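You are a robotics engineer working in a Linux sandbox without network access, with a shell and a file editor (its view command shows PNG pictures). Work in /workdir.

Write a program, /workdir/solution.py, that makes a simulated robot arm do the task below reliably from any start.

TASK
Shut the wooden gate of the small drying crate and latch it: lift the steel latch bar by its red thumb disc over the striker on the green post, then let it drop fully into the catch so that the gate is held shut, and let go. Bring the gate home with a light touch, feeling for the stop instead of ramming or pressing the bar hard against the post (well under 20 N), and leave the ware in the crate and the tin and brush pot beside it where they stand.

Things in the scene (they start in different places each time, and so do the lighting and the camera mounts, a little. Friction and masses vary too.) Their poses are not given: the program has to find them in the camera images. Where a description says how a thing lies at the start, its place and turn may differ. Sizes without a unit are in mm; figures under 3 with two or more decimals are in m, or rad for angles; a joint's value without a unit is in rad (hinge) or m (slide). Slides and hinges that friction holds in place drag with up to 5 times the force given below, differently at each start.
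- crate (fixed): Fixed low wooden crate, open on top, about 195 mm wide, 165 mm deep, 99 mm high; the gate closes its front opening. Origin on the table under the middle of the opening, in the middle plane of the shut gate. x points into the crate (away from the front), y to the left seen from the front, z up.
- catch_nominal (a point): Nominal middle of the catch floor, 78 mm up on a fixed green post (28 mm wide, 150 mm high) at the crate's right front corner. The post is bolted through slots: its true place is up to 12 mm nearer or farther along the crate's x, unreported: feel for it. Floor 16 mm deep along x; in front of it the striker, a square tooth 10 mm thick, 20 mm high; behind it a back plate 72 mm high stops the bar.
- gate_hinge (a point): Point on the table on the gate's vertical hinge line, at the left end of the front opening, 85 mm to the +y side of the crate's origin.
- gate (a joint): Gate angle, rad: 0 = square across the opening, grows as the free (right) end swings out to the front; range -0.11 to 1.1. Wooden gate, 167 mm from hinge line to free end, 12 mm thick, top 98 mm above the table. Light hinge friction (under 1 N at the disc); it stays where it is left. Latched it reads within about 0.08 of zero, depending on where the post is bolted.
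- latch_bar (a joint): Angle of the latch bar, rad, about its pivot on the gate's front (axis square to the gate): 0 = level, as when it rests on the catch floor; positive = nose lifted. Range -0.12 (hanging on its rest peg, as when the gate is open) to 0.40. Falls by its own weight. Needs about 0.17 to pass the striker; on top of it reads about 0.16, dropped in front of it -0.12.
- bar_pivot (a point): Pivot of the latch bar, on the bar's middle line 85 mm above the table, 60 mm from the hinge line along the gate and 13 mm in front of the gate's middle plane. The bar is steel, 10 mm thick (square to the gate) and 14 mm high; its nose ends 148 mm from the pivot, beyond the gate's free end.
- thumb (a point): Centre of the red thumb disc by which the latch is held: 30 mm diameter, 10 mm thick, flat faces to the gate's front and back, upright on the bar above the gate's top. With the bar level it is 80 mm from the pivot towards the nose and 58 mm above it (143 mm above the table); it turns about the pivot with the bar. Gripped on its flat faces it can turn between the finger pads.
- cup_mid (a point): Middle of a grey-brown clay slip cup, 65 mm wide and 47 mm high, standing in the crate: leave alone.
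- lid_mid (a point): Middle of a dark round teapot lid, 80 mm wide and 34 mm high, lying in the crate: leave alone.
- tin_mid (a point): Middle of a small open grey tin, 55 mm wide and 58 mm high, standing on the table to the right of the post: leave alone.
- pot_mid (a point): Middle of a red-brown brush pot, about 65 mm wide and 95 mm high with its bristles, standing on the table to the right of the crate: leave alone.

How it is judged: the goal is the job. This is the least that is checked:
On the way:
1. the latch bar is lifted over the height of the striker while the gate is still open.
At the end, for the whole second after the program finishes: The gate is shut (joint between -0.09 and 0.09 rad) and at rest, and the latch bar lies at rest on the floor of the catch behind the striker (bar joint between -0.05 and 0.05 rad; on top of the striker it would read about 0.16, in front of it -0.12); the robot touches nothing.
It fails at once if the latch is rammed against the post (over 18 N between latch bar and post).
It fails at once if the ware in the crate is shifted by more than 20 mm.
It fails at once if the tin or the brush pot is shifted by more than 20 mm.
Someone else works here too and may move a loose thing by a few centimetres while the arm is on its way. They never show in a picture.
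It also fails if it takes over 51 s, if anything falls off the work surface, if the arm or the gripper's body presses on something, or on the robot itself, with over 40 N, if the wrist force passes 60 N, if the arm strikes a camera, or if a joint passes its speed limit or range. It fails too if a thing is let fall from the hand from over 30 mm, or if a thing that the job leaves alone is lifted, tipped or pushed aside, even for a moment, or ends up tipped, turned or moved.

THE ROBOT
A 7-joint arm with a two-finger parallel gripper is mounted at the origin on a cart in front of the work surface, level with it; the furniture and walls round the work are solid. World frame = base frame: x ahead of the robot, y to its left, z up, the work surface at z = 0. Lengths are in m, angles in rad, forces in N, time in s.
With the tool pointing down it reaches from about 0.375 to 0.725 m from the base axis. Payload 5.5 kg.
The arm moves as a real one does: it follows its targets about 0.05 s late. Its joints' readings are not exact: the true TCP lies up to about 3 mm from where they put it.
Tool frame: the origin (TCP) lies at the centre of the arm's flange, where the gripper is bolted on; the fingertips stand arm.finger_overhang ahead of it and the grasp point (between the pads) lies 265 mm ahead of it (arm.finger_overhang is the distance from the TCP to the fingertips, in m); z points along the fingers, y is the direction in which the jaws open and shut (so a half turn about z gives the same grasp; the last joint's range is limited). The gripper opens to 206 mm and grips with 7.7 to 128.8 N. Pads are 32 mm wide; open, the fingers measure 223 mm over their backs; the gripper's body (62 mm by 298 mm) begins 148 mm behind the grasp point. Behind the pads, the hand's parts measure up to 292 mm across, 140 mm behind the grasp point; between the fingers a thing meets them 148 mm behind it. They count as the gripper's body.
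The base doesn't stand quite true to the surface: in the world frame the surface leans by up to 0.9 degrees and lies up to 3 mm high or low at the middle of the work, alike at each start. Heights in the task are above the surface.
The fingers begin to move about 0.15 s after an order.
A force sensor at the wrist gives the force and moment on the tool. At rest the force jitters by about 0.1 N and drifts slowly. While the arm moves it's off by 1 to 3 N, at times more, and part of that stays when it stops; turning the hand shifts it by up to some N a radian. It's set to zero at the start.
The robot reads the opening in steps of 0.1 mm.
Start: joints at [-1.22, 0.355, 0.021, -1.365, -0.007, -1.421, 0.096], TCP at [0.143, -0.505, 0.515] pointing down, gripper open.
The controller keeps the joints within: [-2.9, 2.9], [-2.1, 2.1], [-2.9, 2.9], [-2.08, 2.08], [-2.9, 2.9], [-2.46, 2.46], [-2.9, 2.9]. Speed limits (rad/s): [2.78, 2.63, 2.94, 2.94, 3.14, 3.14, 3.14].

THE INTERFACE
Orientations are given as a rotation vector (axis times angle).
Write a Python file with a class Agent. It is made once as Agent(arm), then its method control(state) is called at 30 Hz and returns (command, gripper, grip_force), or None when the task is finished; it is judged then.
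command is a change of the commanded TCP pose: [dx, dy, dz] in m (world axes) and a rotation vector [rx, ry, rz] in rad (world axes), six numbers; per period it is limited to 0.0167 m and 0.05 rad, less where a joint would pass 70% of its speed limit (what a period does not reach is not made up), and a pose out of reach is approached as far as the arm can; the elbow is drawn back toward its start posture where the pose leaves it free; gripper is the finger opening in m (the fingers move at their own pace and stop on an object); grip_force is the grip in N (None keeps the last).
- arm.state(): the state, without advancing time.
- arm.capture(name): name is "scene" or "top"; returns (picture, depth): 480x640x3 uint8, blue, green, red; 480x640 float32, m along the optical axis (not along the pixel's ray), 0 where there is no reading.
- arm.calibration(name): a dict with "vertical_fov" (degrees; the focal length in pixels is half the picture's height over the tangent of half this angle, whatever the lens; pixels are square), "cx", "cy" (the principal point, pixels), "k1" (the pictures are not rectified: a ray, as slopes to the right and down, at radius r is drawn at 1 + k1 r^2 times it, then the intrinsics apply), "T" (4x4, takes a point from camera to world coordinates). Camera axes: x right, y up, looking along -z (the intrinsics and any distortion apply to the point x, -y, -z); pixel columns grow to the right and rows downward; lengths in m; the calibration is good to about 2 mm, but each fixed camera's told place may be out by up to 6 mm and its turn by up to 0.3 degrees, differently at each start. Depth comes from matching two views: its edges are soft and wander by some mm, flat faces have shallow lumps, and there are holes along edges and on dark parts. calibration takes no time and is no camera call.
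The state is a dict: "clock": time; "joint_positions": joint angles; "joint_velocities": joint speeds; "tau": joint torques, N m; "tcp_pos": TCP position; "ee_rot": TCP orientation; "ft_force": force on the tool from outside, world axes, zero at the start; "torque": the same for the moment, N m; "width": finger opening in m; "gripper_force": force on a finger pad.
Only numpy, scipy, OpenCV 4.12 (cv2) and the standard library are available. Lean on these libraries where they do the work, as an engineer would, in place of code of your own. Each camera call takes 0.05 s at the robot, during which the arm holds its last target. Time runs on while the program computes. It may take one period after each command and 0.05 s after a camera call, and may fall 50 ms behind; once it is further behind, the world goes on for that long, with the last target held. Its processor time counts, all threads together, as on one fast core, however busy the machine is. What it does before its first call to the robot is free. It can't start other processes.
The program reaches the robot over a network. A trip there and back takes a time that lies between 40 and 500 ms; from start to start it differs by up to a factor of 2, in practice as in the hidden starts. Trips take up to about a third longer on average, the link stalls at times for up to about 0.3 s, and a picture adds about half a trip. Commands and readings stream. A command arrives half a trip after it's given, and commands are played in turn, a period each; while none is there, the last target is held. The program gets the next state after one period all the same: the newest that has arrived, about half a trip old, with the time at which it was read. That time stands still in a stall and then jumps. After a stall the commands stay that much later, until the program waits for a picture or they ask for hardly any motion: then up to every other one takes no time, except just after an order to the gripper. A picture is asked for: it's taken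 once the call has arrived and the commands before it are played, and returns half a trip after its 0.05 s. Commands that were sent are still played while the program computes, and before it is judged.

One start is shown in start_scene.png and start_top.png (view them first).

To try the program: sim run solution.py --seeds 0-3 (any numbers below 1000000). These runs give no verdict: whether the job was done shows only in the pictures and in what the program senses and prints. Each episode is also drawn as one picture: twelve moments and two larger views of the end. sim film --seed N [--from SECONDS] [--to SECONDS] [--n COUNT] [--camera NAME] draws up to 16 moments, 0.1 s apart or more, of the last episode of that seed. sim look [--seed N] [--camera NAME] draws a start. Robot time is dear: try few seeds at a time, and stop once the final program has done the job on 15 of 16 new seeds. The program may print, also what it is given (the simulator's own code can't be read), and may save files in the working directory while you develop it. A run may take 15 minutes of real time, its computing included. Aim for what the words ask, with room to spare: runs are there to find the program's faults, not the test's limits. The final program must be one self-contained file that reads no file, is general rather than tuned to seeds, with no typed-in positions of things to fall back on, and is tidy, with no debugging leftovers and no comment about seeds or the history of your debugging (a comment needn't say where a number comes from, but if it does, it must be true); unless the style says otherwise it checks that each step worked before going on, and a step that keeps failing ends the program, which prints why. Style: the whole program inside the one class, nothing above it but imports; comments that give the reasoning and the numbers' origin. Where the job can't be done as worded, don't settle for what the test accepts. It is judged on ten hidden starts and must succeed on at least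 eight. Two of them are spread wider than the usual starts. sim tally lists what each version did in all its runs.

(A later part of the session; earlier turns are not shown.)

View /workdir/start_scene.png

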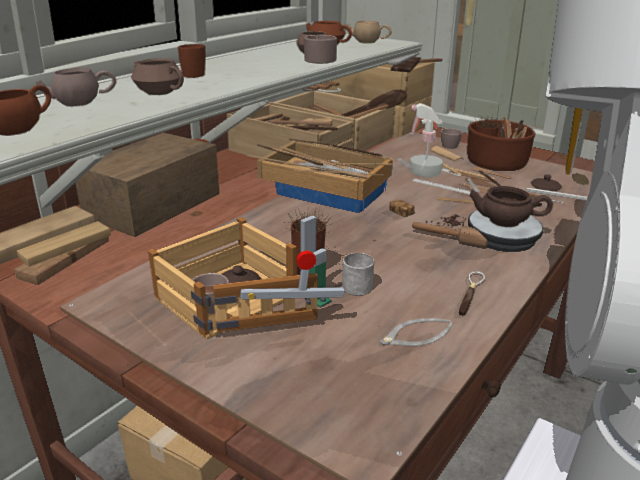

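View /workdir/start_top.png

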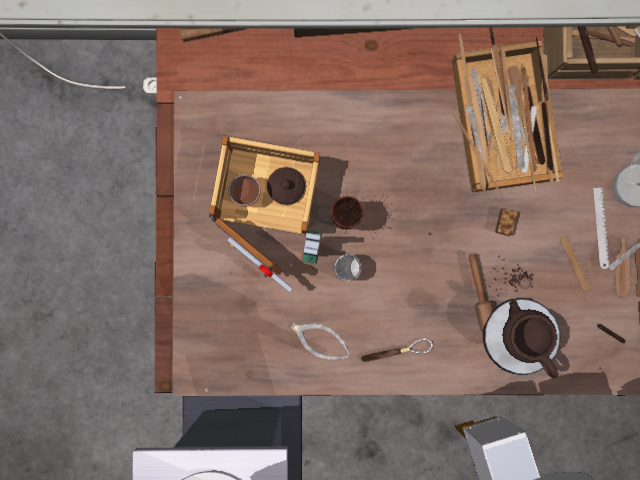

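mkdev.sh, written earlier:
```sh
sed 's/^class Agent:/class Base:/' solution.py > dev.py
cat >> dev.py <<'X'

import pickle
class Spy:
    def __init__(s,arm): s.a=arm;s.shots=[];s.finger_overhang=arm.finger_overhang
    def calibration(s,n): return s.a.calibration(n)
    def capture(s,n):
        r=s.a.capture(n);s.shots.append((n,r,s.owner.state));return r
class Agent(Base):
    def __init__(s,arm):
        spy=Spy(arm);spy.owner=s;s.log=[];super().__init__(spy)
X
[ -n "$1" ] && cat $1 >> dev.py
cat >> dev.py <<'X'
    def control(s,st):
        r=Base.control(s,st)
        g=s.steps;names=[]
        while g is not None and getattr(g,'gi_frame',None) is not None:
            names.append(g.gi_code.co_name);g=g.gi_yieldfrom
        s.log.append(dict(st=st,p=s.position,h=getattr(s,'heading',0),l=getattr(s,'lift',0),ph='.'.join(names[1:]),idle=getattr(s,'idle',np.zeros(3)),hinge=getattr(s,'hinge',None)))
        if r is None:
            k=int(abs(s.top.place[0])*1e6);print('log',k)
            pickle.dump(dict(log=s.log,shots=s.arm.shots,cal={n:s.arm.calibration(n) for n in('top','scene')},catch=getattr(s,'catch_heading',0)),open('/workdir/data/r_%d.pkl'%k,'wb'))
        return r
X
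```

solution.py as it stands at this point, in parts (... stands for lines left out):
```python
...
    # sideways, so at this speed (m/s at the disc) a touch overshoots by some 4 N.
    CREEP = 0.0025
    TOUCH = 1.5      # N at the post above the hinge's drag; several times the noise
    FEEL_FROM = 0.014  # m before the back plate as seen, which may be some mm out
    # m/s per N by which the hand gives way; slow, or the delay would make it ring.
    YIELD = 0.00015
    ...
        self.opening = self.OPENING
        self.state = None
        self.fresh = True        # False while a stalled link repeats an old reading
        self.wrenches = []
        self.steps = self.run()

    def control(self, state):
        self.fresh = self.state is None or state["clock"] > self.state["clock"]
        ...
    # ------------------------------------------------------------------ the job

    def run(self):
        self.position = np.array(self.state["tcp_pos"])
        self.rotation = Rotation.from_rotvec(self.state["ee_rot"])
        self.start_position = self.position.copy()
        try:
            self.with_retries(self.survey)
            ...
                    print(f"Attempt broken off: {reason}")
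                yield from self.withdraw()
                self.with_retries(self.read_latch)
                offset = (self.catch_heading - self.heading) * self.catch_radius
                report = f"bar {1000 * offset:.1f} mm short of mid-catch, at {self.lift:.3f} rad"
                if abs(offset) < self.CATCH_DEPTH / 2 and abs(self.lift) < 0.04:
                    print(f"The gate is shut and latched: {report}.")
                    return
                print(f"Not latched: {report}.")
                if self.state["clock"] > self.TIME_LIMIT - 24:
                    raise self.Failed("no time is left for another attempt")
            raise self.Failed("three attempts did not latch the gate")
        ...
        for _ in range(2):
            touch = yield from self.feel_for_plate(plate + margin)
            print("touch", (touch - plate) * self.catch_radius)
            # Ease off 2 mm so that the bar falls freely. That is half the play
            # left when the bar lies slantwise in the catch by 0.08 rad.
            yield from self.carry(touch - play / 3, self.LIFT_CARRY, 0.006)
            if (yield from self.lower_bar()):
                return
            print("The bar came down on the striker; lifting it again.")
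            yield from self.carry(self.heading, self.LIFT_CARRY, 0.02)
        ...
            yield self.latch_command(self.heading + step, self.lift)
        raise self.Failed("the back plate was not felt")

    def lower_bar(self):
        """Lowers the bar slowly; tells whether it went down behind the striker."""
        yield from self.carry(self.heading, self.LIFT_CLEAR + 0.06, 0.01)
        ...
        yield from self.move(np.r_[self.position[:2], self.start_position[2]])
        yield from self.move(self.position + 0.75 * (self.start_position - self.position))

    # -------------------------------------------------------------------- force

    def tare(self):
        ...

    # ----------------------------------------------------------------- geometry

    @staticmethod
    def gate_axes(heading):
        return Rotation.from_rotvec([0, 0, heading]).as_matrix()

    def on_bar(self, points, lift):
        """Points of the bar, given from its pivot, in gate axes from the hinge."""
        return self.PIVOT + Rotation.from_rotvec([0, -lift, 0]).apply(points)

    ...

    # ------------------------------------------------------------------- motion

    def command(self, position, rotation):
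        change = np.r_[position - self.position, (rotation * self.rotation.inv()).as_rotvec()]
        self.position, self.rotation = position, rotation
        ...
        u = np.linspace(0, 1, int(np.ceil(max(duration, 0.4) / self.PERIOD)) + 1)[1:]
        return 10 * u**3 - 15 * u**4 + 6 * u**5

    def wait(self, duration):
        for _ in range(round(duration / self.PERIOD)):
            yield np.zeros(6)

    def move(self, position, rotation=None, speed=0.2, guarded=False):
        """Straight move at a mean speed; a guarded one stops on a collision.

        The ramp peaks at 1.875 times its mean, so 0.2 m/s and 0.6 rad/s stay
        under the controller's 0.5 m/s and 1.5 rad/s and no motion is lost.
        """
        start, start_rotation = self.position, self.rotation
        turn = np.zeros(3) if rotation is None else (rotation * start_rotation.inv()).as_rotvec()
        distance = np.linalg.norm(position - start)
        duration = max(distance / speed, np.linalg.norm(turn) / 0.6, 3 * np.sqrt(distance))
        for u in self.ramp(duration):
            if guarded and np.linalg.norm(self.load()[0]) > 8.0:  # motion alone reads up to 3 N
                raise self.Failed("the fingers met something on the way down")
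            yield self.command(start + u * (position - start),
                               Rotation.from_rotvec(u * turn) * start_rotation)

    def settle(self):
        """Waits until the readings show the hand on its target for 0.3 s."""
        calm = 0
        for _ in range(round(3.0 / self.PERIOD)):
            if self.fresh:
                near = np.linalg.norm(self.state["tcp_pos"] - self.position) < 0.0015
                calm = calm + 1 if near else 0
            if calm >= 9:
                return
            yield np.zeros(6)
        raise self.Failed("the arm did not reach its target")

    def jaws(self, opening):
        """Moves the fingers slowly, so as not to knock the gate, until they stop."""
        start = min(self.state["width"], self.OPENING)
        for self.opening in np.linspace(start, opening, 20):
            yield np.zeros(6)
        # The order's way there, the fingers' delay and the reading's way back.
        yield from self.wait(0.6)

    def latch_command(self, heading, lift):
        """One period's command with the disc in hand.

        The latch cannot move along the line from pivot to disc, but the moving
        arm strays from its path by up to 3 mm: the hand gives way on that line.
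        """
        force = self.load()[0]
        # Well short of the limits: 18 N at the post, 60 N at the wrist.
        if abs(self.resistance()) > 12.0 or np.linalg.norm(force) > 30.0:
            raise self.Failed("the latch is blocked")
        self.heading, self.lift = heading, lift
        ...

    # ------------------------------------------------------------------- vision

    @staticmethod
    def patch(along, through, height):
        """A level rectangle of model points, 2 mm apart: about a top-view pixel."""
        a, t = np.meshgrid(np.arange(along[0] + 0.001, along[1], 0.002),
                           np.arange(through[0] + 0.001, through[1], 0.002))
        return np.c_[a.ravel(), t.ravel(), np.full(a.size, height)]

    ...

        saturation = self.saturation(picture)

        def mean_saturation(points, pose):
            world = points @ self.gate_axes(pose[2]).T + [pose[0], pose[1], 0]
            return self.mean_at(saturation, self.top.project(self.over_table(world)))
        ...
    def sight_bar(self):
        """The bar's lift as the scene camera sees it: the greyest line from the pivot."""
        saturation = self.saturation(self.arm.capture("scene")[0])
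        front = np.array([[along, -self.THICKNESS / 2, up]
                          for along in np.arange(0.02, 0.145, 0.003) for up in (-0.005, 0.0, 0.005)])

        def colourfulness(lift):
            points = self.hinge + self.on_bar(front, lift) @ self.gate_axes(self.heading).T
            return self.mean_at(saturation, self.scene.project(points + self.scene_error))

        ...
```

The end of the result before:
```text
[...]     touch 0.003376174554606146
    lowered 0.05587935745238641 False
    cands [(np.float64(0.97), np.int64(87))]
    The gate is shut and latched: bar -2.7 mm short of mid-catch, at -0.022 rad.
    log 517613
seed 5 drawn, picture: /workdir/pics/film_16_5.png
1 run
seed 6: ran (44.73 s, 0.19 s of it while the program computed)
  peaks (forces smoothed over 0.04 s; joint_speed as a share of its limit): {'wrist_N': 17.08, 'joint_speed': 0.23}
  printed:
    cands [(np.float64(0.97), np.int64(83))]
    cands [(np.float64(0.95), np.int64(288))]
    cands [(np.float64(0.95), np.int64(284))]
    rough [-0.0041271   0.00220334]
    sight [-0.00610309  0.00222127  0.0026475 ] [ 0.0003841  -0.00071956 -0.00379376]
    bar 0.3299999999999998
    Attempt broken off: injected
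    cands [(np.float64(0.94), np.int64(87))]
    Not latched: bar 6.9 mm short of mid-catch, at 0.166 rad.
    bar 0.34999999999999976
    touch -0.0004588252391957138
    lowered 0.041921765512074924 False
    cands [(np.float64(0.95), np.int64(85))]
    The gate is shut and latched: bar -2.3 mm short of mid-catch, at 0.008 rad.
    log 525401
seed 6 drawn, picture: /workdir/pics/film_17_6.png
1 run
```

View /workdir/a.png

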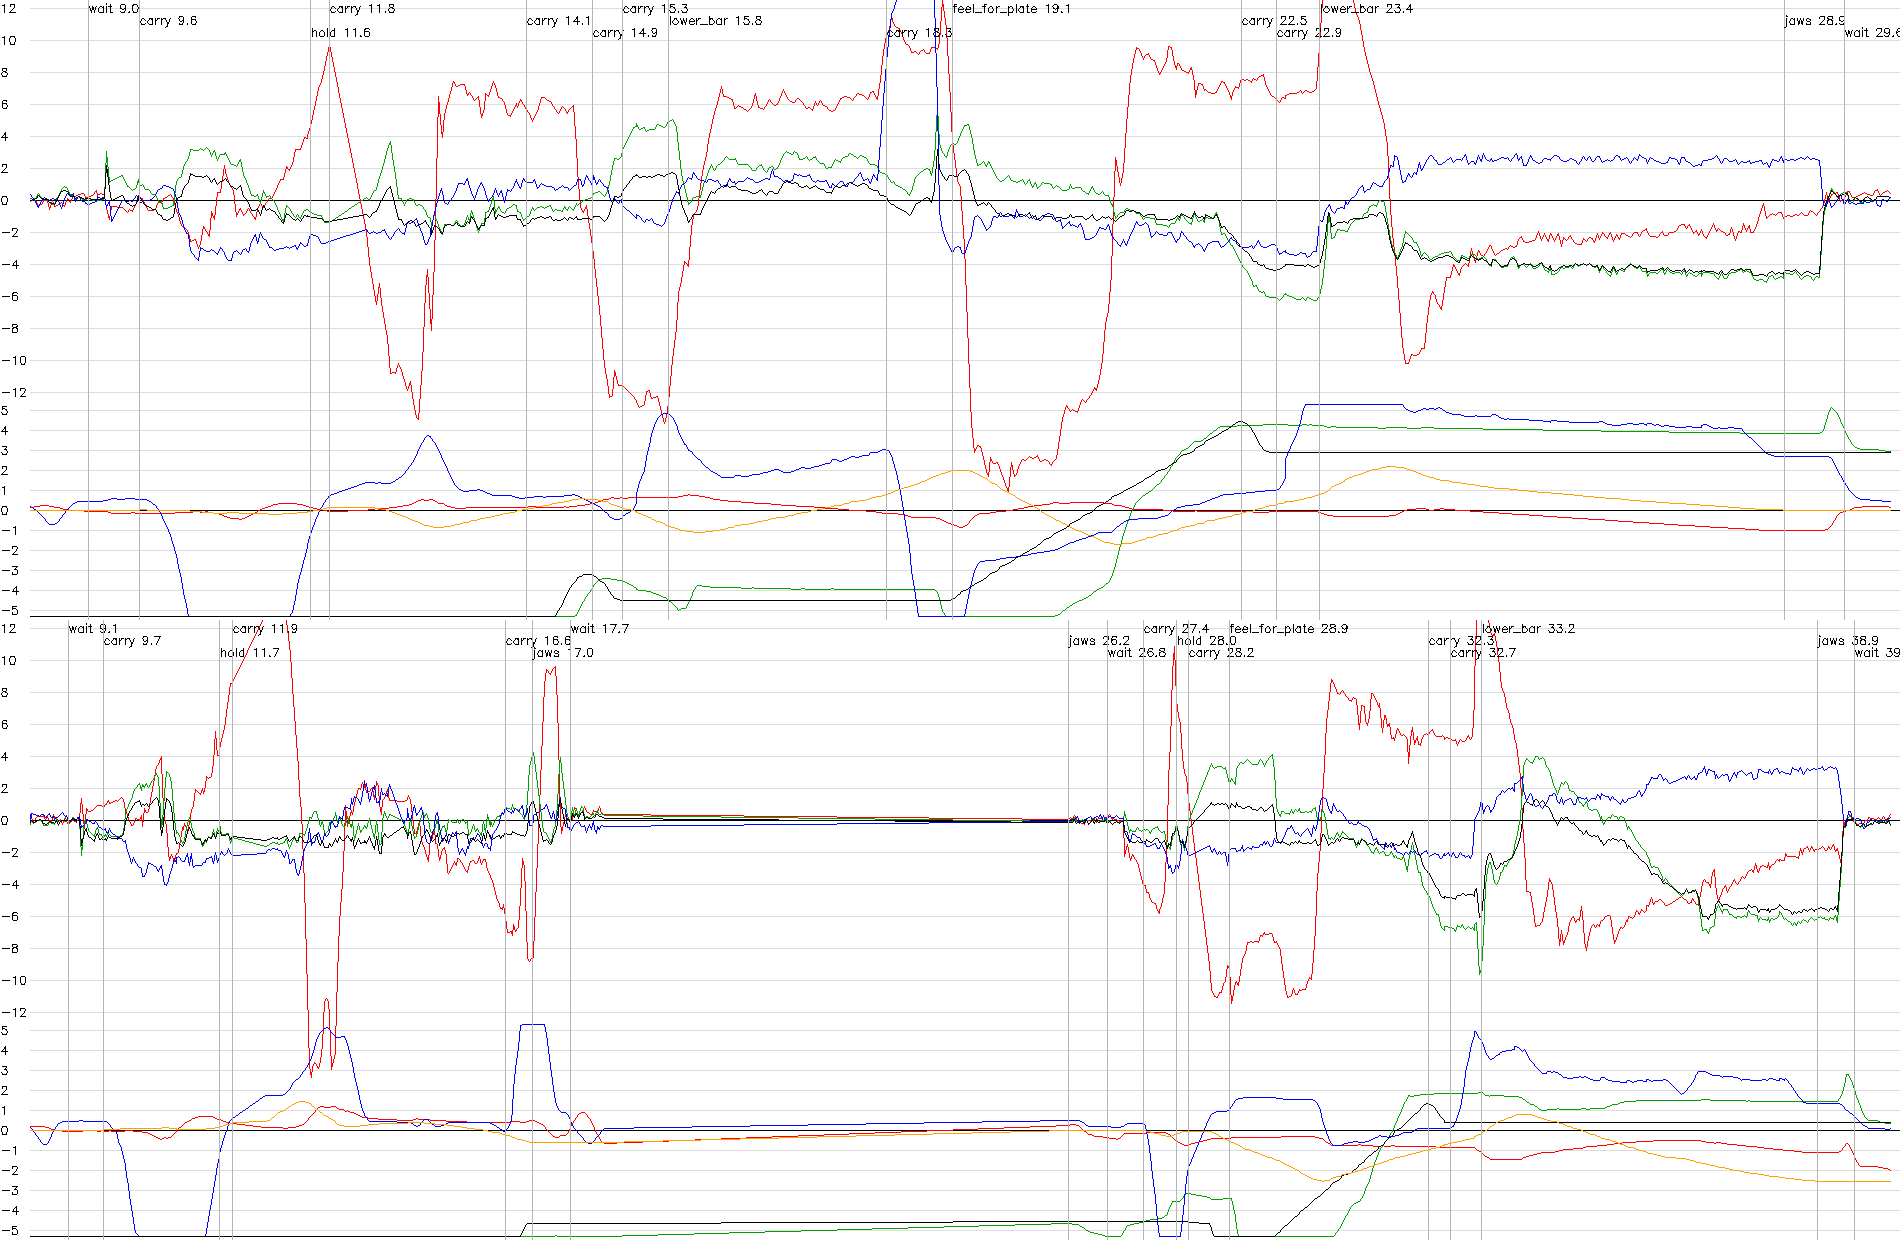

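```bash
cd /workdir; cat > ed.py <<'E'
import re
s=open('solution.py').read()
def rep(a,b):
    global s
    assert s.count(a)==1,a
    s=s.replace(a,b)
def between(a,b,new):
    global s
    i=s.index(a);j=s.index(b,i);s=s[:i]+new+s[j:]
s=re.sub(r'''\n *print\(["'](cands|rough|sight|bar|touch|lowered)["'].*''','',s)
between("            # Ease off 2 mm","                return\n",'''            # Ease off 2 mm so that the bar falls freely. That is half the play
            # left when the bar lies slantwise in the catch by 0.08 rad.
            yield from self.carry(touch - play / 3, self.LIFT_CARRY, 0.006)
            if (yield from self.lower_bar(play / 3)):
''')
between("    def lower_bar","    # -------------------------------------------------------------------- force",'''    def lower_bar(self, leeway):
        """Lowers the bar slowly; tells whether it went down behind the striker.

        The arm can stick 1 mm beyond its target and so rub the bar on the plate:
        the target is then drawn back by the readings, by `leeway` (rad) at most.
        """
        wanted = self.heading
        yield from self.carry(wanted, self.LIFT_CLEAR + 0.06, 0.01)
        step = self.DESCENT * self.PERIOD / self.THUMB_REACH
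        catching_up = round(0.5 / self.PERIOD)
        while catching_up and not self.borne():
            if not self.fresh:
                yield np.zeros(6)
                continue
            if self.lift <= self.LIFT_RELEASE:
                catching_up -= 1
            beyond = max(self.held_latch()[0] - wanted - leeway / 3, 0)
            yield self.latch_command(max(self.heading - beyond * self.PERIOD, wanted - leeway),
                                     max(self.lift - step, self.LIFT_RELEASE))
        self.check_grip()
        return self.held_latch()[1] < 0.6 * self.LIFT_CLEAR

    def withdraw(self):
        """Lets go, rises, and swings most of the way back, out of the top camera's view."""
        yield from self.jaws(self.OPENING)
        yield from self.move(np.r_[self.position[:2], self.start_position[2]])
        back = self.cylindrical(self.start_position)[1] - self.cylindrical(self.position)[1]
        swing = Rotation.from_rotvec([0, 0, 0.8 * back])
        yield from self.move(swing.apply(self.position), swing * self.rotation)

''')
rep("    FEEL_FROM =","    DESCENT = 0.004  # m/s at the disc while the bar goes down into the catch\n    FEEL_FROM =")
between("    def move(self","    def settle",'''    def move(self, position, rotation=None, speed=0.2, guarded=False):
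        """Free move at a mean speed; a guarded one stops on a collision.

        It goes round the base, since a chord could leave the arm's reach. The
        ramp peaks at 1.875 times its mean, so 0.2 m/s and 0.6 rad/s stay under
        the controller's 0.5 m/s and 1.5 rad/s and no motion is lost. Short moves
        take longer, to keep the acceleration under 0.7 m/s^2.
        """
        start, end = self.cylindrical(self.position), self.cylindrical(position)
        start_rotation = self.rotation
        turn = np.zeros(3) if rotation is None else (rotation * start_rotation.inv()).as_rotvec()
        distance = np.linalg.norm((end - start) * [1, (start[0] + end[0]) / 2, 1])
        duration = max(distance / speed, np.linalg.norm(turn) / 0.6, 3 * np.sqrt(distance))
        for u in self.ramp(duration):
            if guarded and np.linalg.norm(self.load()[0]) > 8.0:  # motion alone reads up to 3 N
                raise self.Failed("the fingers met something on the way down")
            radius, azimuth, height = start + u * (end - start)
            yield self.command(np.array([radius * np.cos(azimuth), radius * np.sin(azimuth), height]),
                               Rotation.from_rotvec(u * turn) * start_rotation)

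''')
rep('''        raise self.Failed("the arm did not reach its target")''','''        self.adopt_pose()
        raise self.Failed("the arm did not reach its target")''')
rep('''        self.position = np.array(self.state["tcp_pos"])
        self.rotation = Rotation.from_rotvec(self.state["ee_rot"])
''','''        self.adopt_pose()
''')
rep("    def command(self",'''    def adopt_pose(self):
        """Takes the resting arm's pose as the commanded one, from which commands count."""
        self.position = np.array(self.state["tcp_pos"])
        self.rotation = Rotation.from_rotvec(self.state["ee_rot"])

    def command(self''')
rep("    @staticmethod\n    def gate_axes",'''    @staticmethod
    def cylindrical(point):
        return np.array([np.hypot(point[0], point[1]), np.arctan2(point[1], point[0]), point[2]])

    @staticmethod
    def gate_axes''')
between("    def wait(self","    def move(self","")
between("        for self.opening in","    def latch_command",'''        for value in np.linspace(start, opening, 20):
            self.opening = value
            yield np.zeros(6)
        # The order's way there, the fingers' delay and the reading's way back.
        for _ in range(round(0.7 / self.PERIOD)):
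            yield np.zeros(6)

''')
rep('''front = np.array([[along, -self.THICKNESS / 2, up]
                          for along in np.arange(0.02, 0.145, 0.003) for up in (-0.005, 0.0, 0.005)])''','''bar = np.array([[along, 0.0, up]
                        for along in np.arange(0.02, 0.145, 0.003) for up in (-0.007, 0.0, 0.007)])''')
rep("self.on_bar(front, lift)","self.on_bar(bar, lift)")
rep("        self.wrenches = []\n","        self.wrenches = []\n        self.hardest_push = 0.0\n")
rep("        force = self.load()[0]\n","        force, push = self.load()[0], abs(self.resistance())\n        self.hardest_push = max(self.hardest_push, push)\n")
rep("if abs(self.resistance()) > 12.0","if push > 12.0")
rep('''report = f"bar {1000 * offset:.1f} mm short of mid-catch, at {self.lift:.3f} rad"''','''report = (f"bar {1000 * offset:+.1f} mm from mid-catch and at {self.lift:+.3f} rad; "
                          f"hardest push {self.hardest_push:.1f} N at the post, hinge drag included")''')
rep("offset = (self.catch_heading - self.heading)","offset = (self.heading - self.catch_heading)")
rep("self.TIME_LIMIT - 24:","self.TIME_LIMIT - 24:  # about what an attempt takes")
rep("def mean_saturation(points, pose):","def mean_saturation(points, pose):")
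open('solution.py','w').write(s)
E
python3 ed.py; cat solution.py; cat > inj3.py <<'E'
    def sight_bar(s):
        v=Base.sight_bar(s);print('bar',v);return v
E
sh mkdev.sh inj3.py; sim run dev.py --seeds 7-9 | tee out.txt; python3 pl.py $(awk '/ log /{print $2}' out.txt)
```

View /workdir/a.png

```text
import cv2
import numpy as np
from scipy import ndimage, optimize
from scipy.spatial.transform import Rotation


class Agent:
    """Shuts and latches the crate's gate, holding the latch by its thumb disc.

    1. The top camera gives the hinge, the gate's heading and the post.
    2. The scene camera sees a finger and the disc in one picture, which takes
       the cameras' mounting errors and the arm's own error out of the model.
    3. The hand grips the disc, lifts the bar, swings the gate nearly home,
       creeps until it feels the back plate and lowers the bar into the catch.
    4. It lets the bar drop the last few mm, withdraws and checks the latch
       with the top camera.

    The latch has two coordinates: `heading`, the world direction from the hinge
    to the gate's free end (it grows as the gate shuts), and `lift`, the bar's
    angle. Gate axes are: along the gate, through it towards the crate, up.
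    Steps are generators that yield one command per control period.
    """

    class Failed(Exception):
        """A step did not do what it was meant to."""

    class Camera:
        """Lens model of one fixed camera."""

        def __init__(self, cal):
            focal = 240 / np.tan(np.radians(cal["vertical_fov"]) / 2)
            self.matrix = np.array([[focal, 0, cal["cx"]], [0, focal, cal["cy"]], [0, 0, 1]])
            self.distortion = np.array([cal["k1"], 0, 0, 0])
            pose = np.asarray(cal["T"])
            self.axes = pose[:3, :3] * [1, -1, -1]  # OpenCV's: y down, z ahead
            self.place = pose[:3, 3]
            pixels = np.dstack(np.meshgrid(np.arange(640.0), np.arange(480.0)))
            self.pixel_rays = self.rays(pixels).reshape(480, 640, 3)

        def rays(self, pixels):
            """World rays through pixels, of unit length along the optical axis."""
            pixels = np.asarray(pixels, float).reshape(-1, 1, 2)
            slopes = cv2.undistortPoints(pixels, self.matrix, self.distortion)[:, 0]
            return np.c_[slopes, np.ones(len(slopes))] @ self.axes.T

        def project(self, points):
            local = (np.atleast_2d(points) - self.place) @ self.axes
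            zero = np.zeros(3)
            return cv2.projectPoints(local, zero, zero, self.matrix, self.distortion)[0][:, 0]

        def cloud(self, depth):
            """World point of every pixel; NaN where depth has no reading."""
            return self.place + self.pixel_rays * np.where(depth > 0, depth, np.nan)[..., None]

    # From the task's description (m, rad, s).
    PERIOD = 1 / 30
    GRASP_DEPTH = 0.265
    PIVOT = np.array([0.060, -0.013, 0.085])  # in gate axes, from the hinge's foot
    THUMB = np.array([0.080, 0.0, 0.058])     # from the pivot, bar level
    THUMB_REACH = float(np.linalg.norm(THUMB))
    THICKNESS = 0.010                         # of the bar and of the disc
    LIFT_REST = -0.12
    LIFT_CLEAR = 0.17
    CATCH_DEPTH = 0.016
    TIME_LIMIT = 51.0

    # Midway between clearing the striker (0.17) and the bar's end stop (0.40).
    LIFT_CARRY = 0.28
    # The arm is too stiff downwards to touch the catch floor lightly, so the bar
    # is let go with its nose 4 mm above the floor and 16 mm below the striker's top.
    LIFT_RELEASE = 0.03
    # The bar weighs about 1 N at the disc. Nearly the lightest grip carries that,
    # lets the disc turn between the pads, and slips before the latch is strained.
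    GRIP_FORCE = 8.0
    OPENING = 0.040  # 15 mm to spare on each side of the disc
    HOVER = 0.072    # fingertips 45 mm over the disc, so the scene camera sees both
    # Readings trail commands by about 0.3 s and the hand gives about 5 N/mm
    # sideways, so at this speed (m/s at the disc) a touch overshoots by some 4 N.
    CREEP = 0.0025
    TOUCH = 1.5      # N at the post above the hinge's drag; several times the noise
    DESCENT = 0.004  # m/s at the disc while the bar goes down into the catch
    FEEL_FROM = 0.014  # m before the back plate as seen, which may be some mm out
    # m/s per N by which the hand gives way; slow, or the delay would make it ring.
    YIELD = 0.00015

    def __init__(self, arm):
        self.arm = arm
        self.top = self.Camera(arm.calibration("top"))
        self.scene = self.Camera(arm.calibration("scene"))
        self.scene_error = None  # where the scene camera has things, less where the arm has them
        self.opening = self.OPENING
        self.state = None
        self.fresh = True        # False while a stalled link repeats an old reading
        self.wrenches = []
        self.hardest_push = 0.0
        self.steps = self.run()

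    def control(self, state):
        self.fresh = self.state is None or state["clock"] > self.state["clock"]
        self.state = state
        if self.fresh:
            self.wrenches.append(np.r_[state["ft_force"], state["torque"]])
        command = next(self.steps, None)
        return None if command is None else (command, self.opening, self.GRIP_FORCE)

    # ------------------------------------------------------------------ the job

    def run(self):
        self.adopt_pose()
        self.start_position = self.position.copy()
        try:
            self.with_retries(self.survey)
            for _ in range(3):
                try:
                    yield from self.take_hold()
                    yield from self.lift_bar()
                    yield from self.seat_bar()
                except self.Failed as reason:
                    print(f"Attempt broken off: {reason}")
                yield from self.withdraw()
                self.with_retries(self.read_latch)
                offset = (self.heading - self.catch_heading) * self.catch_radius
                report = (f"bar {1000 * offset:+.1f} mm from mid-catch and at {self.lift:+.3f} rad; "
                          f"hardest push {self.hardest_push:.1f} N at the post, hinge drag included")
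                if abs(offset) < self.CATCH_DEPTH / 2 and abs(self.lift) < 0.04:
                    print(f"The gate is shut and latched: {report}.")
                    return
                print(f"Not latched: {report}.")
                if self.state["clock"] > self.TIME_LIMIT - 24:  # about what an attempt takes
                    raise self.Failed("no time is left for another attempt")
            raise self.Failed("three attempts did not latch the gate")
        except self.Failed as reason:
            print(f"Giving up: {reason}")

    def with_retries(self, look):
        """Depth noise differs from picture to picture, so a failed look is repeated."""
        for tries_left in (2, 1, 0):
            try:
                return look()
            except self.Failed:
                if not tries_left:
                    raise

    def take_hold(self):
        """Goes to the disc, lines the hand up by the scene camera and grips."""
        # Once is enough: the errors that the lining-up removes do not change.
        line_up = self.scene_error is None
        if line_up:
            disc_pixel = self.with_retries(lambda: self.look("scene")[3])
        over, rotation = self.hand_pose(self.heading, self.lift)
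        over[2] += self.HOVER
        # Cross the table at the start height, which clears everything on it.
        yield from self.move(np.r_[over[:2], self.start_position[2]], rotation)
        yield from self.move(over)
        yield from self.settle()
        self.tare()
        if line_up:
            miss = self.with_retries(lambda: self.sight_disc(disc_pixel))
            self.hinge = self.hinge + miss
            yield from self.move(over + miss)
        yield from self.move(self.hand_pose(self.heading, self.lift)[0], speed=0.05, guarded=True)
        yield from self.settle()
        self.tare()
        self.give = 0.0
        yield from self.jaws(0.0)
        self.check_grip()

    def check_grip(self):
        if abs(self.state["width"] - self.THICKNESS) > 0.003:
            raise self.Failed(f"the jaws stand at {1000 * self.state['width']:.1f} mm, not on the disc")

    def lift_bar(self):
        """Lifts the bar and makes sure by eye that it will clear the striker."""
        yield from self.carry(self.heading, self.LIFT_CARRY, 0.02)
        yield from self.hold(0.2)
        self.check_grip()
        seen = self.sight_bar()
        if seen < self.LIFT_CLEAR + 0.03:
            raise self.Failed(f"the bar rose to only {seen:.2f} rad")

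    def seat_bar(self):
        """Shuts the gate and lowers the bar; lifts it again if it meets the striker."""
        # The bar meets the plate half the catch's play past the catch's middle.
        play = (self.CATCH_DEPTH - self.THICKNESS) / self.catch_radius
        plate = self.catch_heading + play / 2
        margin = self.FEEL_FROM / self.catch_radius
        yield from self.carry(plate - margin, self.LIFT_CARRY, 0.02)
        for _ in range(2):
            touch = yield from self.feel_for_plate(plate + margin)
            # Ease off 2 mm so that the bar falls freely. That is half the play
            # left when the bar lies slantwise in the catch by 0.08 rad.
            yield from self.carry(touch - play / 3, self.LIFT_CARRY, 0.006)
            if (yield from self.lower_bar(play / 3)):
                return
            print("The bar came down on the striker; lifting it again.")
            yield from self.carry(self.heading, self.LIFT_CARRY, 0.02)
        raise self.Failed("the bar keeps coming down on the striker")

    def feel_for_plate(self, limit):
        """Creeps shut until the bar touches the back plate; returns the heading there."""
        step = self.CREEP * self.PERIOD / self.thumb(self.lift)[0]
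        resistances, headings = [], []
        while self.heading < limit:
            if not self.fresh:  # never advance blind
                yield np.zeros(6)
                continue
            resistances.append(self.resistance())
            headings.append(self.held_latch()[0])
            # The first 0.8 s go by in taking up slack; the next 0.4 s give the drag.
            if len(resistances) > 36:
                added = np.array(resistances) - np.median(resistances[24:])
                if added[-1] > self.TOUCH:
                    return headings[np.flatnonzero(added < self.TOUCH / 3)[-1]]
            yield self.latch_command(self.heading + step, self.lift)
        raise self.Failed("the back plate was not felt")

    def lower_bar(self, leeway):
        """Lowers the bar slowly; tells whether it went down behind the striker.

        The arm can stick 1 mm beyond its target and so rub the bar on the plate:
        the target is then drawn back by the readings, by `leeway` (rad) at most.
        """
        wanted = self.heading
        yield from self.carry(wanted, self.LIFT_CLEAR + 0.06, 0.01)
        step = self.DESCENT * self.PERIOD / self.THUMB_REACH
        catching_up = round(0.5 / self.PERIOD)
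        while catching_up and not self.borne():
            if not self.fresh:
                yield np.zeros(6)
                continue
            if self.lift <= self.LIFT_RELEASE:
                catching_up -= 1
            beyond = max(self.held_latch()[0] - wanted - leeway / 3, 0)
            yield self.latch_command(max(self.heading - beyond * self.PERIOD, wanted - leeway),
                                     max(self.lift - step, self.LIFT_RELEASE))
        self.check_grip()
        return self.held_latch()[1] < 0.6 * self.LIFT_CLEAR

    def withdraw(self):
        """Lets go, rises, and swings most of the way back, out of the top camera's view."""
        yield from self.jaws(self.OPENING)
        yield from self.move(np.r_[self.position[:2], self.start_position[2]])
        back = self.cylindrical(self.start_position)[1] - self.cylindrical(self.position)[1]
        swing = Rotation.from_rotvec([0, 0, 0.8 * back])
        yield from self.move(swing.apply(self.position), swing * self.rotation)

    # -------------------------------------------------------------------- force

    def tare(self):
        self.idle = np.mean(self.wrenches[-8:], axis=0)

    def load(self):
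        """Force and moment on the hand since the last tare, over 0.1 s."""
        return np.split(np.mean(self.wrenches[-3:], axis=0) - self.idle, 2)

    def resistance(self):
        """What the gate resists shutting with, as a force at the post.

        Taken from the moment about the hinge, it is blind to any strain between
        hand and latch, which the sideways force alone is not.
        """
        force, moment = self.load()
        return -(moment + np.cross(self.state["tcp_pos"] - self.hinge, force))[2] / self.catch_radius

    def borne(self):
        """Whether the bar's nose is on something; the disc's turning takes 2 to 3 N."""
        return self.load()[0] @ self.thumb_rates()[:, 1] / self.THUMB_REACH > 6.0

    # ----------------------------------------------------------------- geometry

    @staticmethod
    def cylindrical(point):
        return np.array([np.hypot(point[0], point[1]), np.arctan2(point[1], point[0]), point[2]])

    @staticmethod
    def gate_axes(heading):
        return Rotation.from_rotvec([0, 0, heading]).as_matrix()

    def on_bar(self, points, lift):
        """Points of the bar, given from its pivot, in gate axes from the hinge."""
        return self.PIVOT + Rotation.from_rotvec([0, -lift, 0]).apply(points)

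    def thumb(self, lift):
        return self.on_bar(self.THUMB, lift)

    def hand_pose(self, heading, lift):
        """TCP pose with the hand pointing down and the disc between the pads.

        Tool y points into the crate: with the crate facing the robot this is
        the one of the two equal grasps that keeps the last joint near mid-range.
        """
        axes = self.gate_axes(heading)
        position = self.hinge + axes @ self.thumb(lift) + [0, 0, self.GRASP_DEPTH]
        return position, Rotation.from_matrix(axes * [-1, 1, -1])

    def hand_point(self, depth):
        """Where the readings put the point on the tool's axis at this depth."""
        return self.state["tcp_pos"] + Rotation.from_rotvec(self.state["ee_rot"]).apply([0, 0, depth])

    def held_latch(self):
        """Heading and lift of the held latch, from the arm's readings."""
        error = self.hand_point(self.GRASP_DEPTH) - self.hinge - self.gate_axes(self.heading) @ self.thumb(self.lift)
        return [self.heading, self.lift] + np.linalg.lstsq(self.thumb_rates(), error, rcond=None)[0]

    def thumb_rates(self):
        """The disc's motion per radian of heading and of lift, as two columns."""
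        here = self.hand_pose(self.heading, self.lift)[0]
        step = 1e-4
        return np.c_[self.hand_pose(self.heading + step, self.lift)[0] - here,
                     self.hand_pose(self.heading, self.lift + step)[0] - here] / step

    # ------------------------------------------------------------------- motion

    def adopt_pose(self):
        """Takes the resting arm's pose as the commanded one, from which commands count."""
< truncated lines 316-344 >
... fingers met something on the way down")
            radius, azimuth, height = start + u * (end - start)
            yield self.command(np.array([radius * np.cos(azimuth), radius * np.sin(azimuth), height]),
                               Rotation.from_rotvec(u * turn) * start_rotation)

    def settle(self):
        """Waits until the readings show the hand on its target for 0.3 s."""
        calm = 0
        for _ in range(round(3.0 / self.PERIOD)):
            if self.fresh:
                near = np.linalg.norm(self.state["tcp_pos"] - self.position) < 0.0015
                calm = calm + 1 if near else 0
            if calm >= 9:
                return
            yield np.zeros(6)
        self.adopt_pose()
        raise self.Failed("the arm did not reach its target")

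    def jaws(self, opening):
        """Moves the fingers slowly, so as not to knock the gate, until they stop."""
        start = min(self.state["width"], self.OPENING)
        for value in np.linspace(start, opening, 20):
            self.opening = value
            yield np.zeros(6)
        # The order's way there, the fingers' delay and the reading's way back.
        for _ in range(round(0.7 / self.PERIOD)):
            yield np.zeros(6)

    def latch_command(self, heading, lift):
        """One period's command with the disc in hand.

        The latch cannot move along the line from pivot to disc, but the moving
        arm strays from its path by up to 3 mm: the hand gives way on that line.
        """
        force, push = self.load()[0], abs(self.resistance())
        self.hardest_push = max(self.hardest_push, push)
        # Well short of the limits: 18 N at the post, 60 N at the wrist.
        if push > 12.0 or np.linalg.norm(force) > 30.0:
            raise self.Failed("the latch is blocked")
        self.heading, self.lift = heading, lift
        line = self.gate_axes(heading) @ (self.thumb(lift) - self.PIVOT) / self.THUMB_REACH
        if self.fresh:
            strain = force @ line
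            self.give = np.clip(self.give + self.YIELD * strain * self.PERIOD, -0.006, 0.006)
        position, rotation = self.hand_pose(heading, lift)
        return self.command(position + self.give * line, rotation)

    def carry(self, heading, lift, speed):
        """Takes the held latch to new coordinates at a mean speed of the disc."""
        start = np.array([self.heading, self.lift])
        change = np.array([heading, lift]) - start
        for u in self.ramp(np.linalg.norm(self.thumb_rates() @ change) / speed):
            yield self.latch_command(*(start + u * change))

    def hold(self, duration):
        for _ in range(round(duration / self.PERIOD)):
            yield self.latch_command(self.heading, self.lift)

    # ------------------------------------------------------------------- vision

    @staticmethod
    def patch(along, through, height):
        """A level rectangle of model points, 2 mm apart: about a top-view pixel."""
        a, t = np.meshgrid(np.arange(along[0] + 0.001, along[1], 0.002),
                           np.arange(through[0] + 0.001, through[1], 0.002))
        return np.c_[a.ravel(), t.ravel(), np.full(a.size, height)]

    @staticmethod
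    def saturation(picture):
        """Colour saturation ignores shadows; it is low on steel, high on wood and disc."""
        return cv2.GaussianBlur(cv2.cvtColor(picture, cv2.COLOR_BGR2HSV)[..., 1] / 255, (0, 0), 0.6)

    @staticmethod
    def mean_at(image, pixels):
        return ndimage.map_coordinates(image, pixels.T[::-1], order=1, mode="nearest").mean()

    def look(self, name):
        """A picture, its point cloud, and the disc's mask and middle pixel in it.

        The disc is the purest red blob among those at about its height.
        """
        picture, depth = self.arm.capture(name)
        cloud = getattr(self, name).cloud(depth)
        blue, green, red = np.moveaxis(picture.astype(float), 2, 0)
        # Glare adds to all three channels, which spoils their ratio but not this
        # measure of hue: it is near 1 for the disc, 0.8 or less for clay and wood.
        redness = (red - green) / np.maximum(red - blue, 1)
        mask = (red > 50) & (red > 2.4 * np.maximum(blue, green))
        mask |= (red - green > 60) & (redness > 0.87)
        count, labels, stats, middles = cv2.connectedComponentsWithStats(mask.astype(np.uint8))
        found = []
        for i in range(1, count):
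            if stats[i, cv2.CC_STAT_AREA] < 30:
                continue
            blob = labels == i
            heights = cloud[blob, 2]
            if np.isfinite(heights).sum() > 5 and 0.10 < np.nanpercentile(heights, 70) < 0.19:
                found.append((np.median(redness[blob]), blob, middles[i]))
        if not found:
            raise self.Failed("the red disc is not to be seen")
        return picture, cloud, *max(found, key=lambda f: f[0])[1:]

    def survey(self):
        """Finds hinge, gate and catch in the top view, with the bar on its peg.

        Depth edges wander by some mm, so the fine fits are to colour.
        """
        picture, cloud, blob, middle = self.look("top")
        near = np.nanmedian(cloud[blob], axis=0)

        # The table as this camera has it: a robust plane fit around the disc.
        around = (np.linalg.norm(cloud[..., :2] - near[:2], axis=2) < 0.25) & (np.abs(cloud[..., 2]) < 0.025)
        table = cloud[around][::20]
        design = np.c_[table[:, :2], np.ones(len(table))]
        self.table = optimize.least_squares(lambda w: design @ w - table[:, 2], np.zeros(3),
                                            loss="cauchy", f_scale=0.002).x

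        saturation = self.saturation(picture)

        def mean_saturation(points, pose):
            world = points @ self.gate_axes(pose[2]).T + [pose[0], pose[1], 0]
            return self.mean_at(saturation, self.top.project(self.over_table(world)))

        def refine(cost, pose):
            simplex = pose + np.r_[np.zeros((1, 3)), np.diag([0.002, 0.002, 0.02])]
            return optimize.minimize(cost, pose, method="Nelder-Mead",
                                     options={"initial_simplex": simplex, "xatol": 5e-5}).x

        # Top faces, placed from the point under the disc and left out where
        # the disc may hide them. The disc's outline is widest near its middle.
        self.lift = self.LIFT_REST
        thumb = self.thumb(self.lift)
        foot = thumb * [1, 1, 0]
        half = (-self.THICKNESS / 2, self.THICKNESS / 2)
        bar = np.r_[self.patch((-0.010, 0.064), half, 0.005), self.patch((0.110, 0.148), half, 0.005)]
        bar = self.on_bar(bar, self.lift) - foot
        wood = self.patch((0.020, 0.125), (-0.006, 0.006), 0.098) - foot
        disc = self.patch((-0.015, 0.015), half, thumb[2] + 0.003)

        def gate_cost(pose):
            return 2 * mean_saturation(bar, pose) - mean_saturation(wood, pose) - mean_saturation(disc, pose)

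        ray = self.top.rays(middle)[0]
        height = self.over_table(np.r_[near[:2], thumb[2] + 0.003])[2]
        x, y, _ = self.top.place + ray * (height - self.top.place[2]) / ray[2]
        pose = refine(gate_cost, min((np.array([x, y, a]) for a in np.radians(np.arange(0, 360, 3))), key=gate_cost))
        if mean_saturation(wood, pose) - mean_saturation(bar, pose) < 0.3:
            raise self.Failed("no gate and bar were found at the red disc")
        self.heading = pose[2]
        self.seen_hinge = np.r_[pose[:2], 0] - self.gate_axes(self.heading) @ foot
        self.hinge = self.over_table(self.seen_hinge)

        # The back plate (150 mm) is the only thing that high in the nose's path.
        local = (cloud - self.hinge) @ self.gate_axes(self.heading)
        radius, bearing = np.hypot(local[..., 0], local[..., 1]), np.arctan2(local[..., 1], local[..., 0])
        plate = (np.abs(local[..., 2] - 0.145) < 0.025) & (np.abs(radius - 0.2) < 0.03) & (bearing > 0) & (bearing < 1.3)
        if plate.sum() < 5:
            raise self.Failed("the post's back plate is not to be seen")
        facing = self.heading + np.median(bearing[plate])
        guess = np.median(cloud[plate], axis=0) - self.gate_axes(facing) @ [0, 0.013, 0]
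        wide = (-0.014, 0.014)
        steel = np.r_[self.patch(wide, (-0.018, -0.008), 0.098),  # striker
                      self.patch(wide, (-0.008, 0.008), 0.085),   # floor
                      self.patch(wide, (0.008, 0.018), 0.150)]    # back plate
        pose = refine(lambda p: mean_saturation(steel, p), np.r_[guess[:2], facing])
        if mean_saturation(steel, pose) > 0.2:
            raise self.Failed("the catch's steel was not found on the post")
        x, y, _ = (np.r_[pose[:2], 0] - self.seen_hinge) @ self.gate_axes(self.heading)
        self.catch_radius = np.hypot(x, y)
        # The heading that puts the bar, 13 mm before the gate, mid-catch.
        self.catch_heading = self.heading + np.arctan2(y, x) - np.arcsin(self.PIVOT[1] / self.catch_radius)

    def over_table(self, points):
        """Turns heights above the table into the top camera's world heights."""
        points = np.array(points, float)
        points[..., 2] += points[..., :2] @ self.table[:2] + self.table[2]
        return points

    def read_latch(self):
        """Reads heading and lift from the disc's place in the top view.

        The disc draws in towards the hinge by 58 mm per radian of lift.
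        """
        middle = self.look("top")[3]

        def error(latch):
            disc = self.seen_hinge + self.gate_axes(latch[0]) @ self.thumb(latch[1])
            return self.top.project(self.over_table(disc))[0] - middle

        fit = optimize.least_squares(error, [self.heading, 0.0])
        if np.abs(fit.fun).max() > 1 or not -0.2 < fit.x[1] < 0.3:
            raise self.Failed("the disc is seen where the latch cannot be")
        self.heading, self.lift = fit.x

    def sight_disc(self, earlier_pixel):
        """How far the disc is from the model's place, measured against a finger.

        The near finger's back and the disc's front are parallel and face the
        scene camera. Depth gives each face's plane, colour its outline in it.
        """
        picture, cloud, blob, middle = self.look("scene")
        if np.linalg.norm(middle - earlier_pixel) > 2:
            raise self.Failed("the gate has moved since it was looked at")
        axes = self.gate_axes(self.heading)
        tip = self.hand_point(self.arm.finger_overhang)
        local = (cloud - tip) @ axes
        eye, rays = (self.scene.place - tip) @ axes, self.scene.pixel_rays @ axes

        def face(mask):
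            """Distance of a face through the gate, from its pixels clear of the edges."""
            values = local[ndimage.binary_erosion(mask, iterations=3), 1]
            if np.isfinite(values).sum() < 15:
                raise self.Failed("too little depth on the finger or the disc")
            return np.nanmedian(values)

        def on_plane(directions, through):
            return eye + directions * (through - eye[1]) / directions[..., 1:2]

        def finger_edges(mask, through):
            """The finger's middle along the gate and its tip's height, from its outline.

            The camera also sees one flank of the finger, so only the other edge
            is the back's own. The outermost pixel centres lie 15 mm from the middle.
            """
            if mask.sum() < 100:
                raise self.Failed("the finger's outline is not to be seen")
            outline = on_plane(rays[mask], through)
            side = -np.sign(eye[0])
            return np.array([side * (np.percentile(side * outline[:, 0], 98) - 0.015),
                             np.percentile(outline[:, 2], 1) - 0.0005])

        # A finger is 8.5 mm thick at its tip and about 1 mm more 20 mm higher up.
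        back = -(self.state["width"] / 2 + 0.0095)
        by_depth = np.all(np.abs(local - [0, back, 0.012]) < [0.035, 0.018, 0.028], axis=2)
        through = face(by_depth)
        colour = np.median(picture[by_depth], axis=0)
        alike = np.linalg.norm(picture - colour, axis=2) < 0.12 * np.linalg.norm(colour)
        alike &= ndimage.binary_dilation(by_depth, iterations=5)
        by_colour = ndimage.binary_opening(alike, np.ones((5, 5)))
        # Colour edges are sharp, but a shadow's edge could pass for one, so
        # they may correct the soft depth edges by no more than those wander.
        rough = finger_edges(by_depth, through)
        along, up = np.clip(finger_edges(by_colour, through), rough - 0.005, rough + 0.005)
        camera_error = np.array([along, through - back, up])

        disc = on_plane(self.scene.rays(middle)[0] @ axes, face(blob) + self.THICKNESS / 2)
        miss = tip + axes @ (disc - camera_error) - (self.hinge + axes @ self.thumb(self.lift))
        # Told camera errors (6 mm, 0.3 degrees) and the arm's 3 mm bound both.
        if np.linalg.norm(camera_error) > 0.018 or np.linalg.norm(miss) > 0.025:
            raise self.Failed("finger or disc is not where the cameras' tolerances allow")
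        self.scene_error = axes @ camera_error
        return miss

    def sight_bar(self):
        """The bar's lift as the scene camera sees it: the greyest line from the pivot."""
        saturation = self.saturation(self.arm.capture("scene")[0])
        bar = np.array([[along, 0.0, up]
                        for along in np.arange(0.02, 0.145, 0.003) for up in (-0.007, 0.0, 0.007)])

        def colourfulness(lift):
            points = self.hinge + self.on_bar(bar, lift) @ self.gate_axes(self.heading).T
            return self.mean_at(saturation, self.scene.project(points + self.scene_error))

        return min(np.arange(self.LIFT_REST, 0.405, 0.01), key=colourfulness)
seed 7: ran (32.2 s, 0.15 s of it while the program computed)
  peaks (forces smoothed over 0.04 s; joint_speed as a share of its limit): {'wrist_N': 12.62, 'joint_speed': 0.2}
  printed:
    bar 0.2599999999999998
    The gate is shut and latched: bar +1.4 mm from mid-catch and at +0.005 rad; hardest push 6.1 N at the post, hinge drag included.
    log 542027
seed 8: ran (32.4 s, 0.16 s of it while the program computed)
  peaks (forces smoothed over 0.04 s; joint_speed as a share of its limit): {'wrist_N': 12.84, 'joint_speed': 0.2}
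  printed:
    bar 0.2899999999999998
    The gate is shut and latched: bar +1.4 mm from mid-catch and at -0.006 rad; hardest push 5.6 N at the post, hinge drag included.
    log 516405
seed 9: ran (32.01 s, 0.16 s of it while the program computed)
  peaks (forces smoothed over 0.04 s; joint_speed as a share of its limit): {'wrist_N': 15.22, 'joint_speed': 0.22}
  printed:
    bar 0.3099999999999998
    The gate is shut and latched: bar +2.4 mm from mid-catch and at -0.010 rad; hardest push 5.1 N at the post, hinge drag included.
    log 515187
seed 7 drawn, picture: /workdir/pics/film_20_7.png
seed 8 drawn, picture: /workdir/pics/film_20_8.png
seed 9 drawn, picture: /workdir/pics/film_20_9.png
3 run
```

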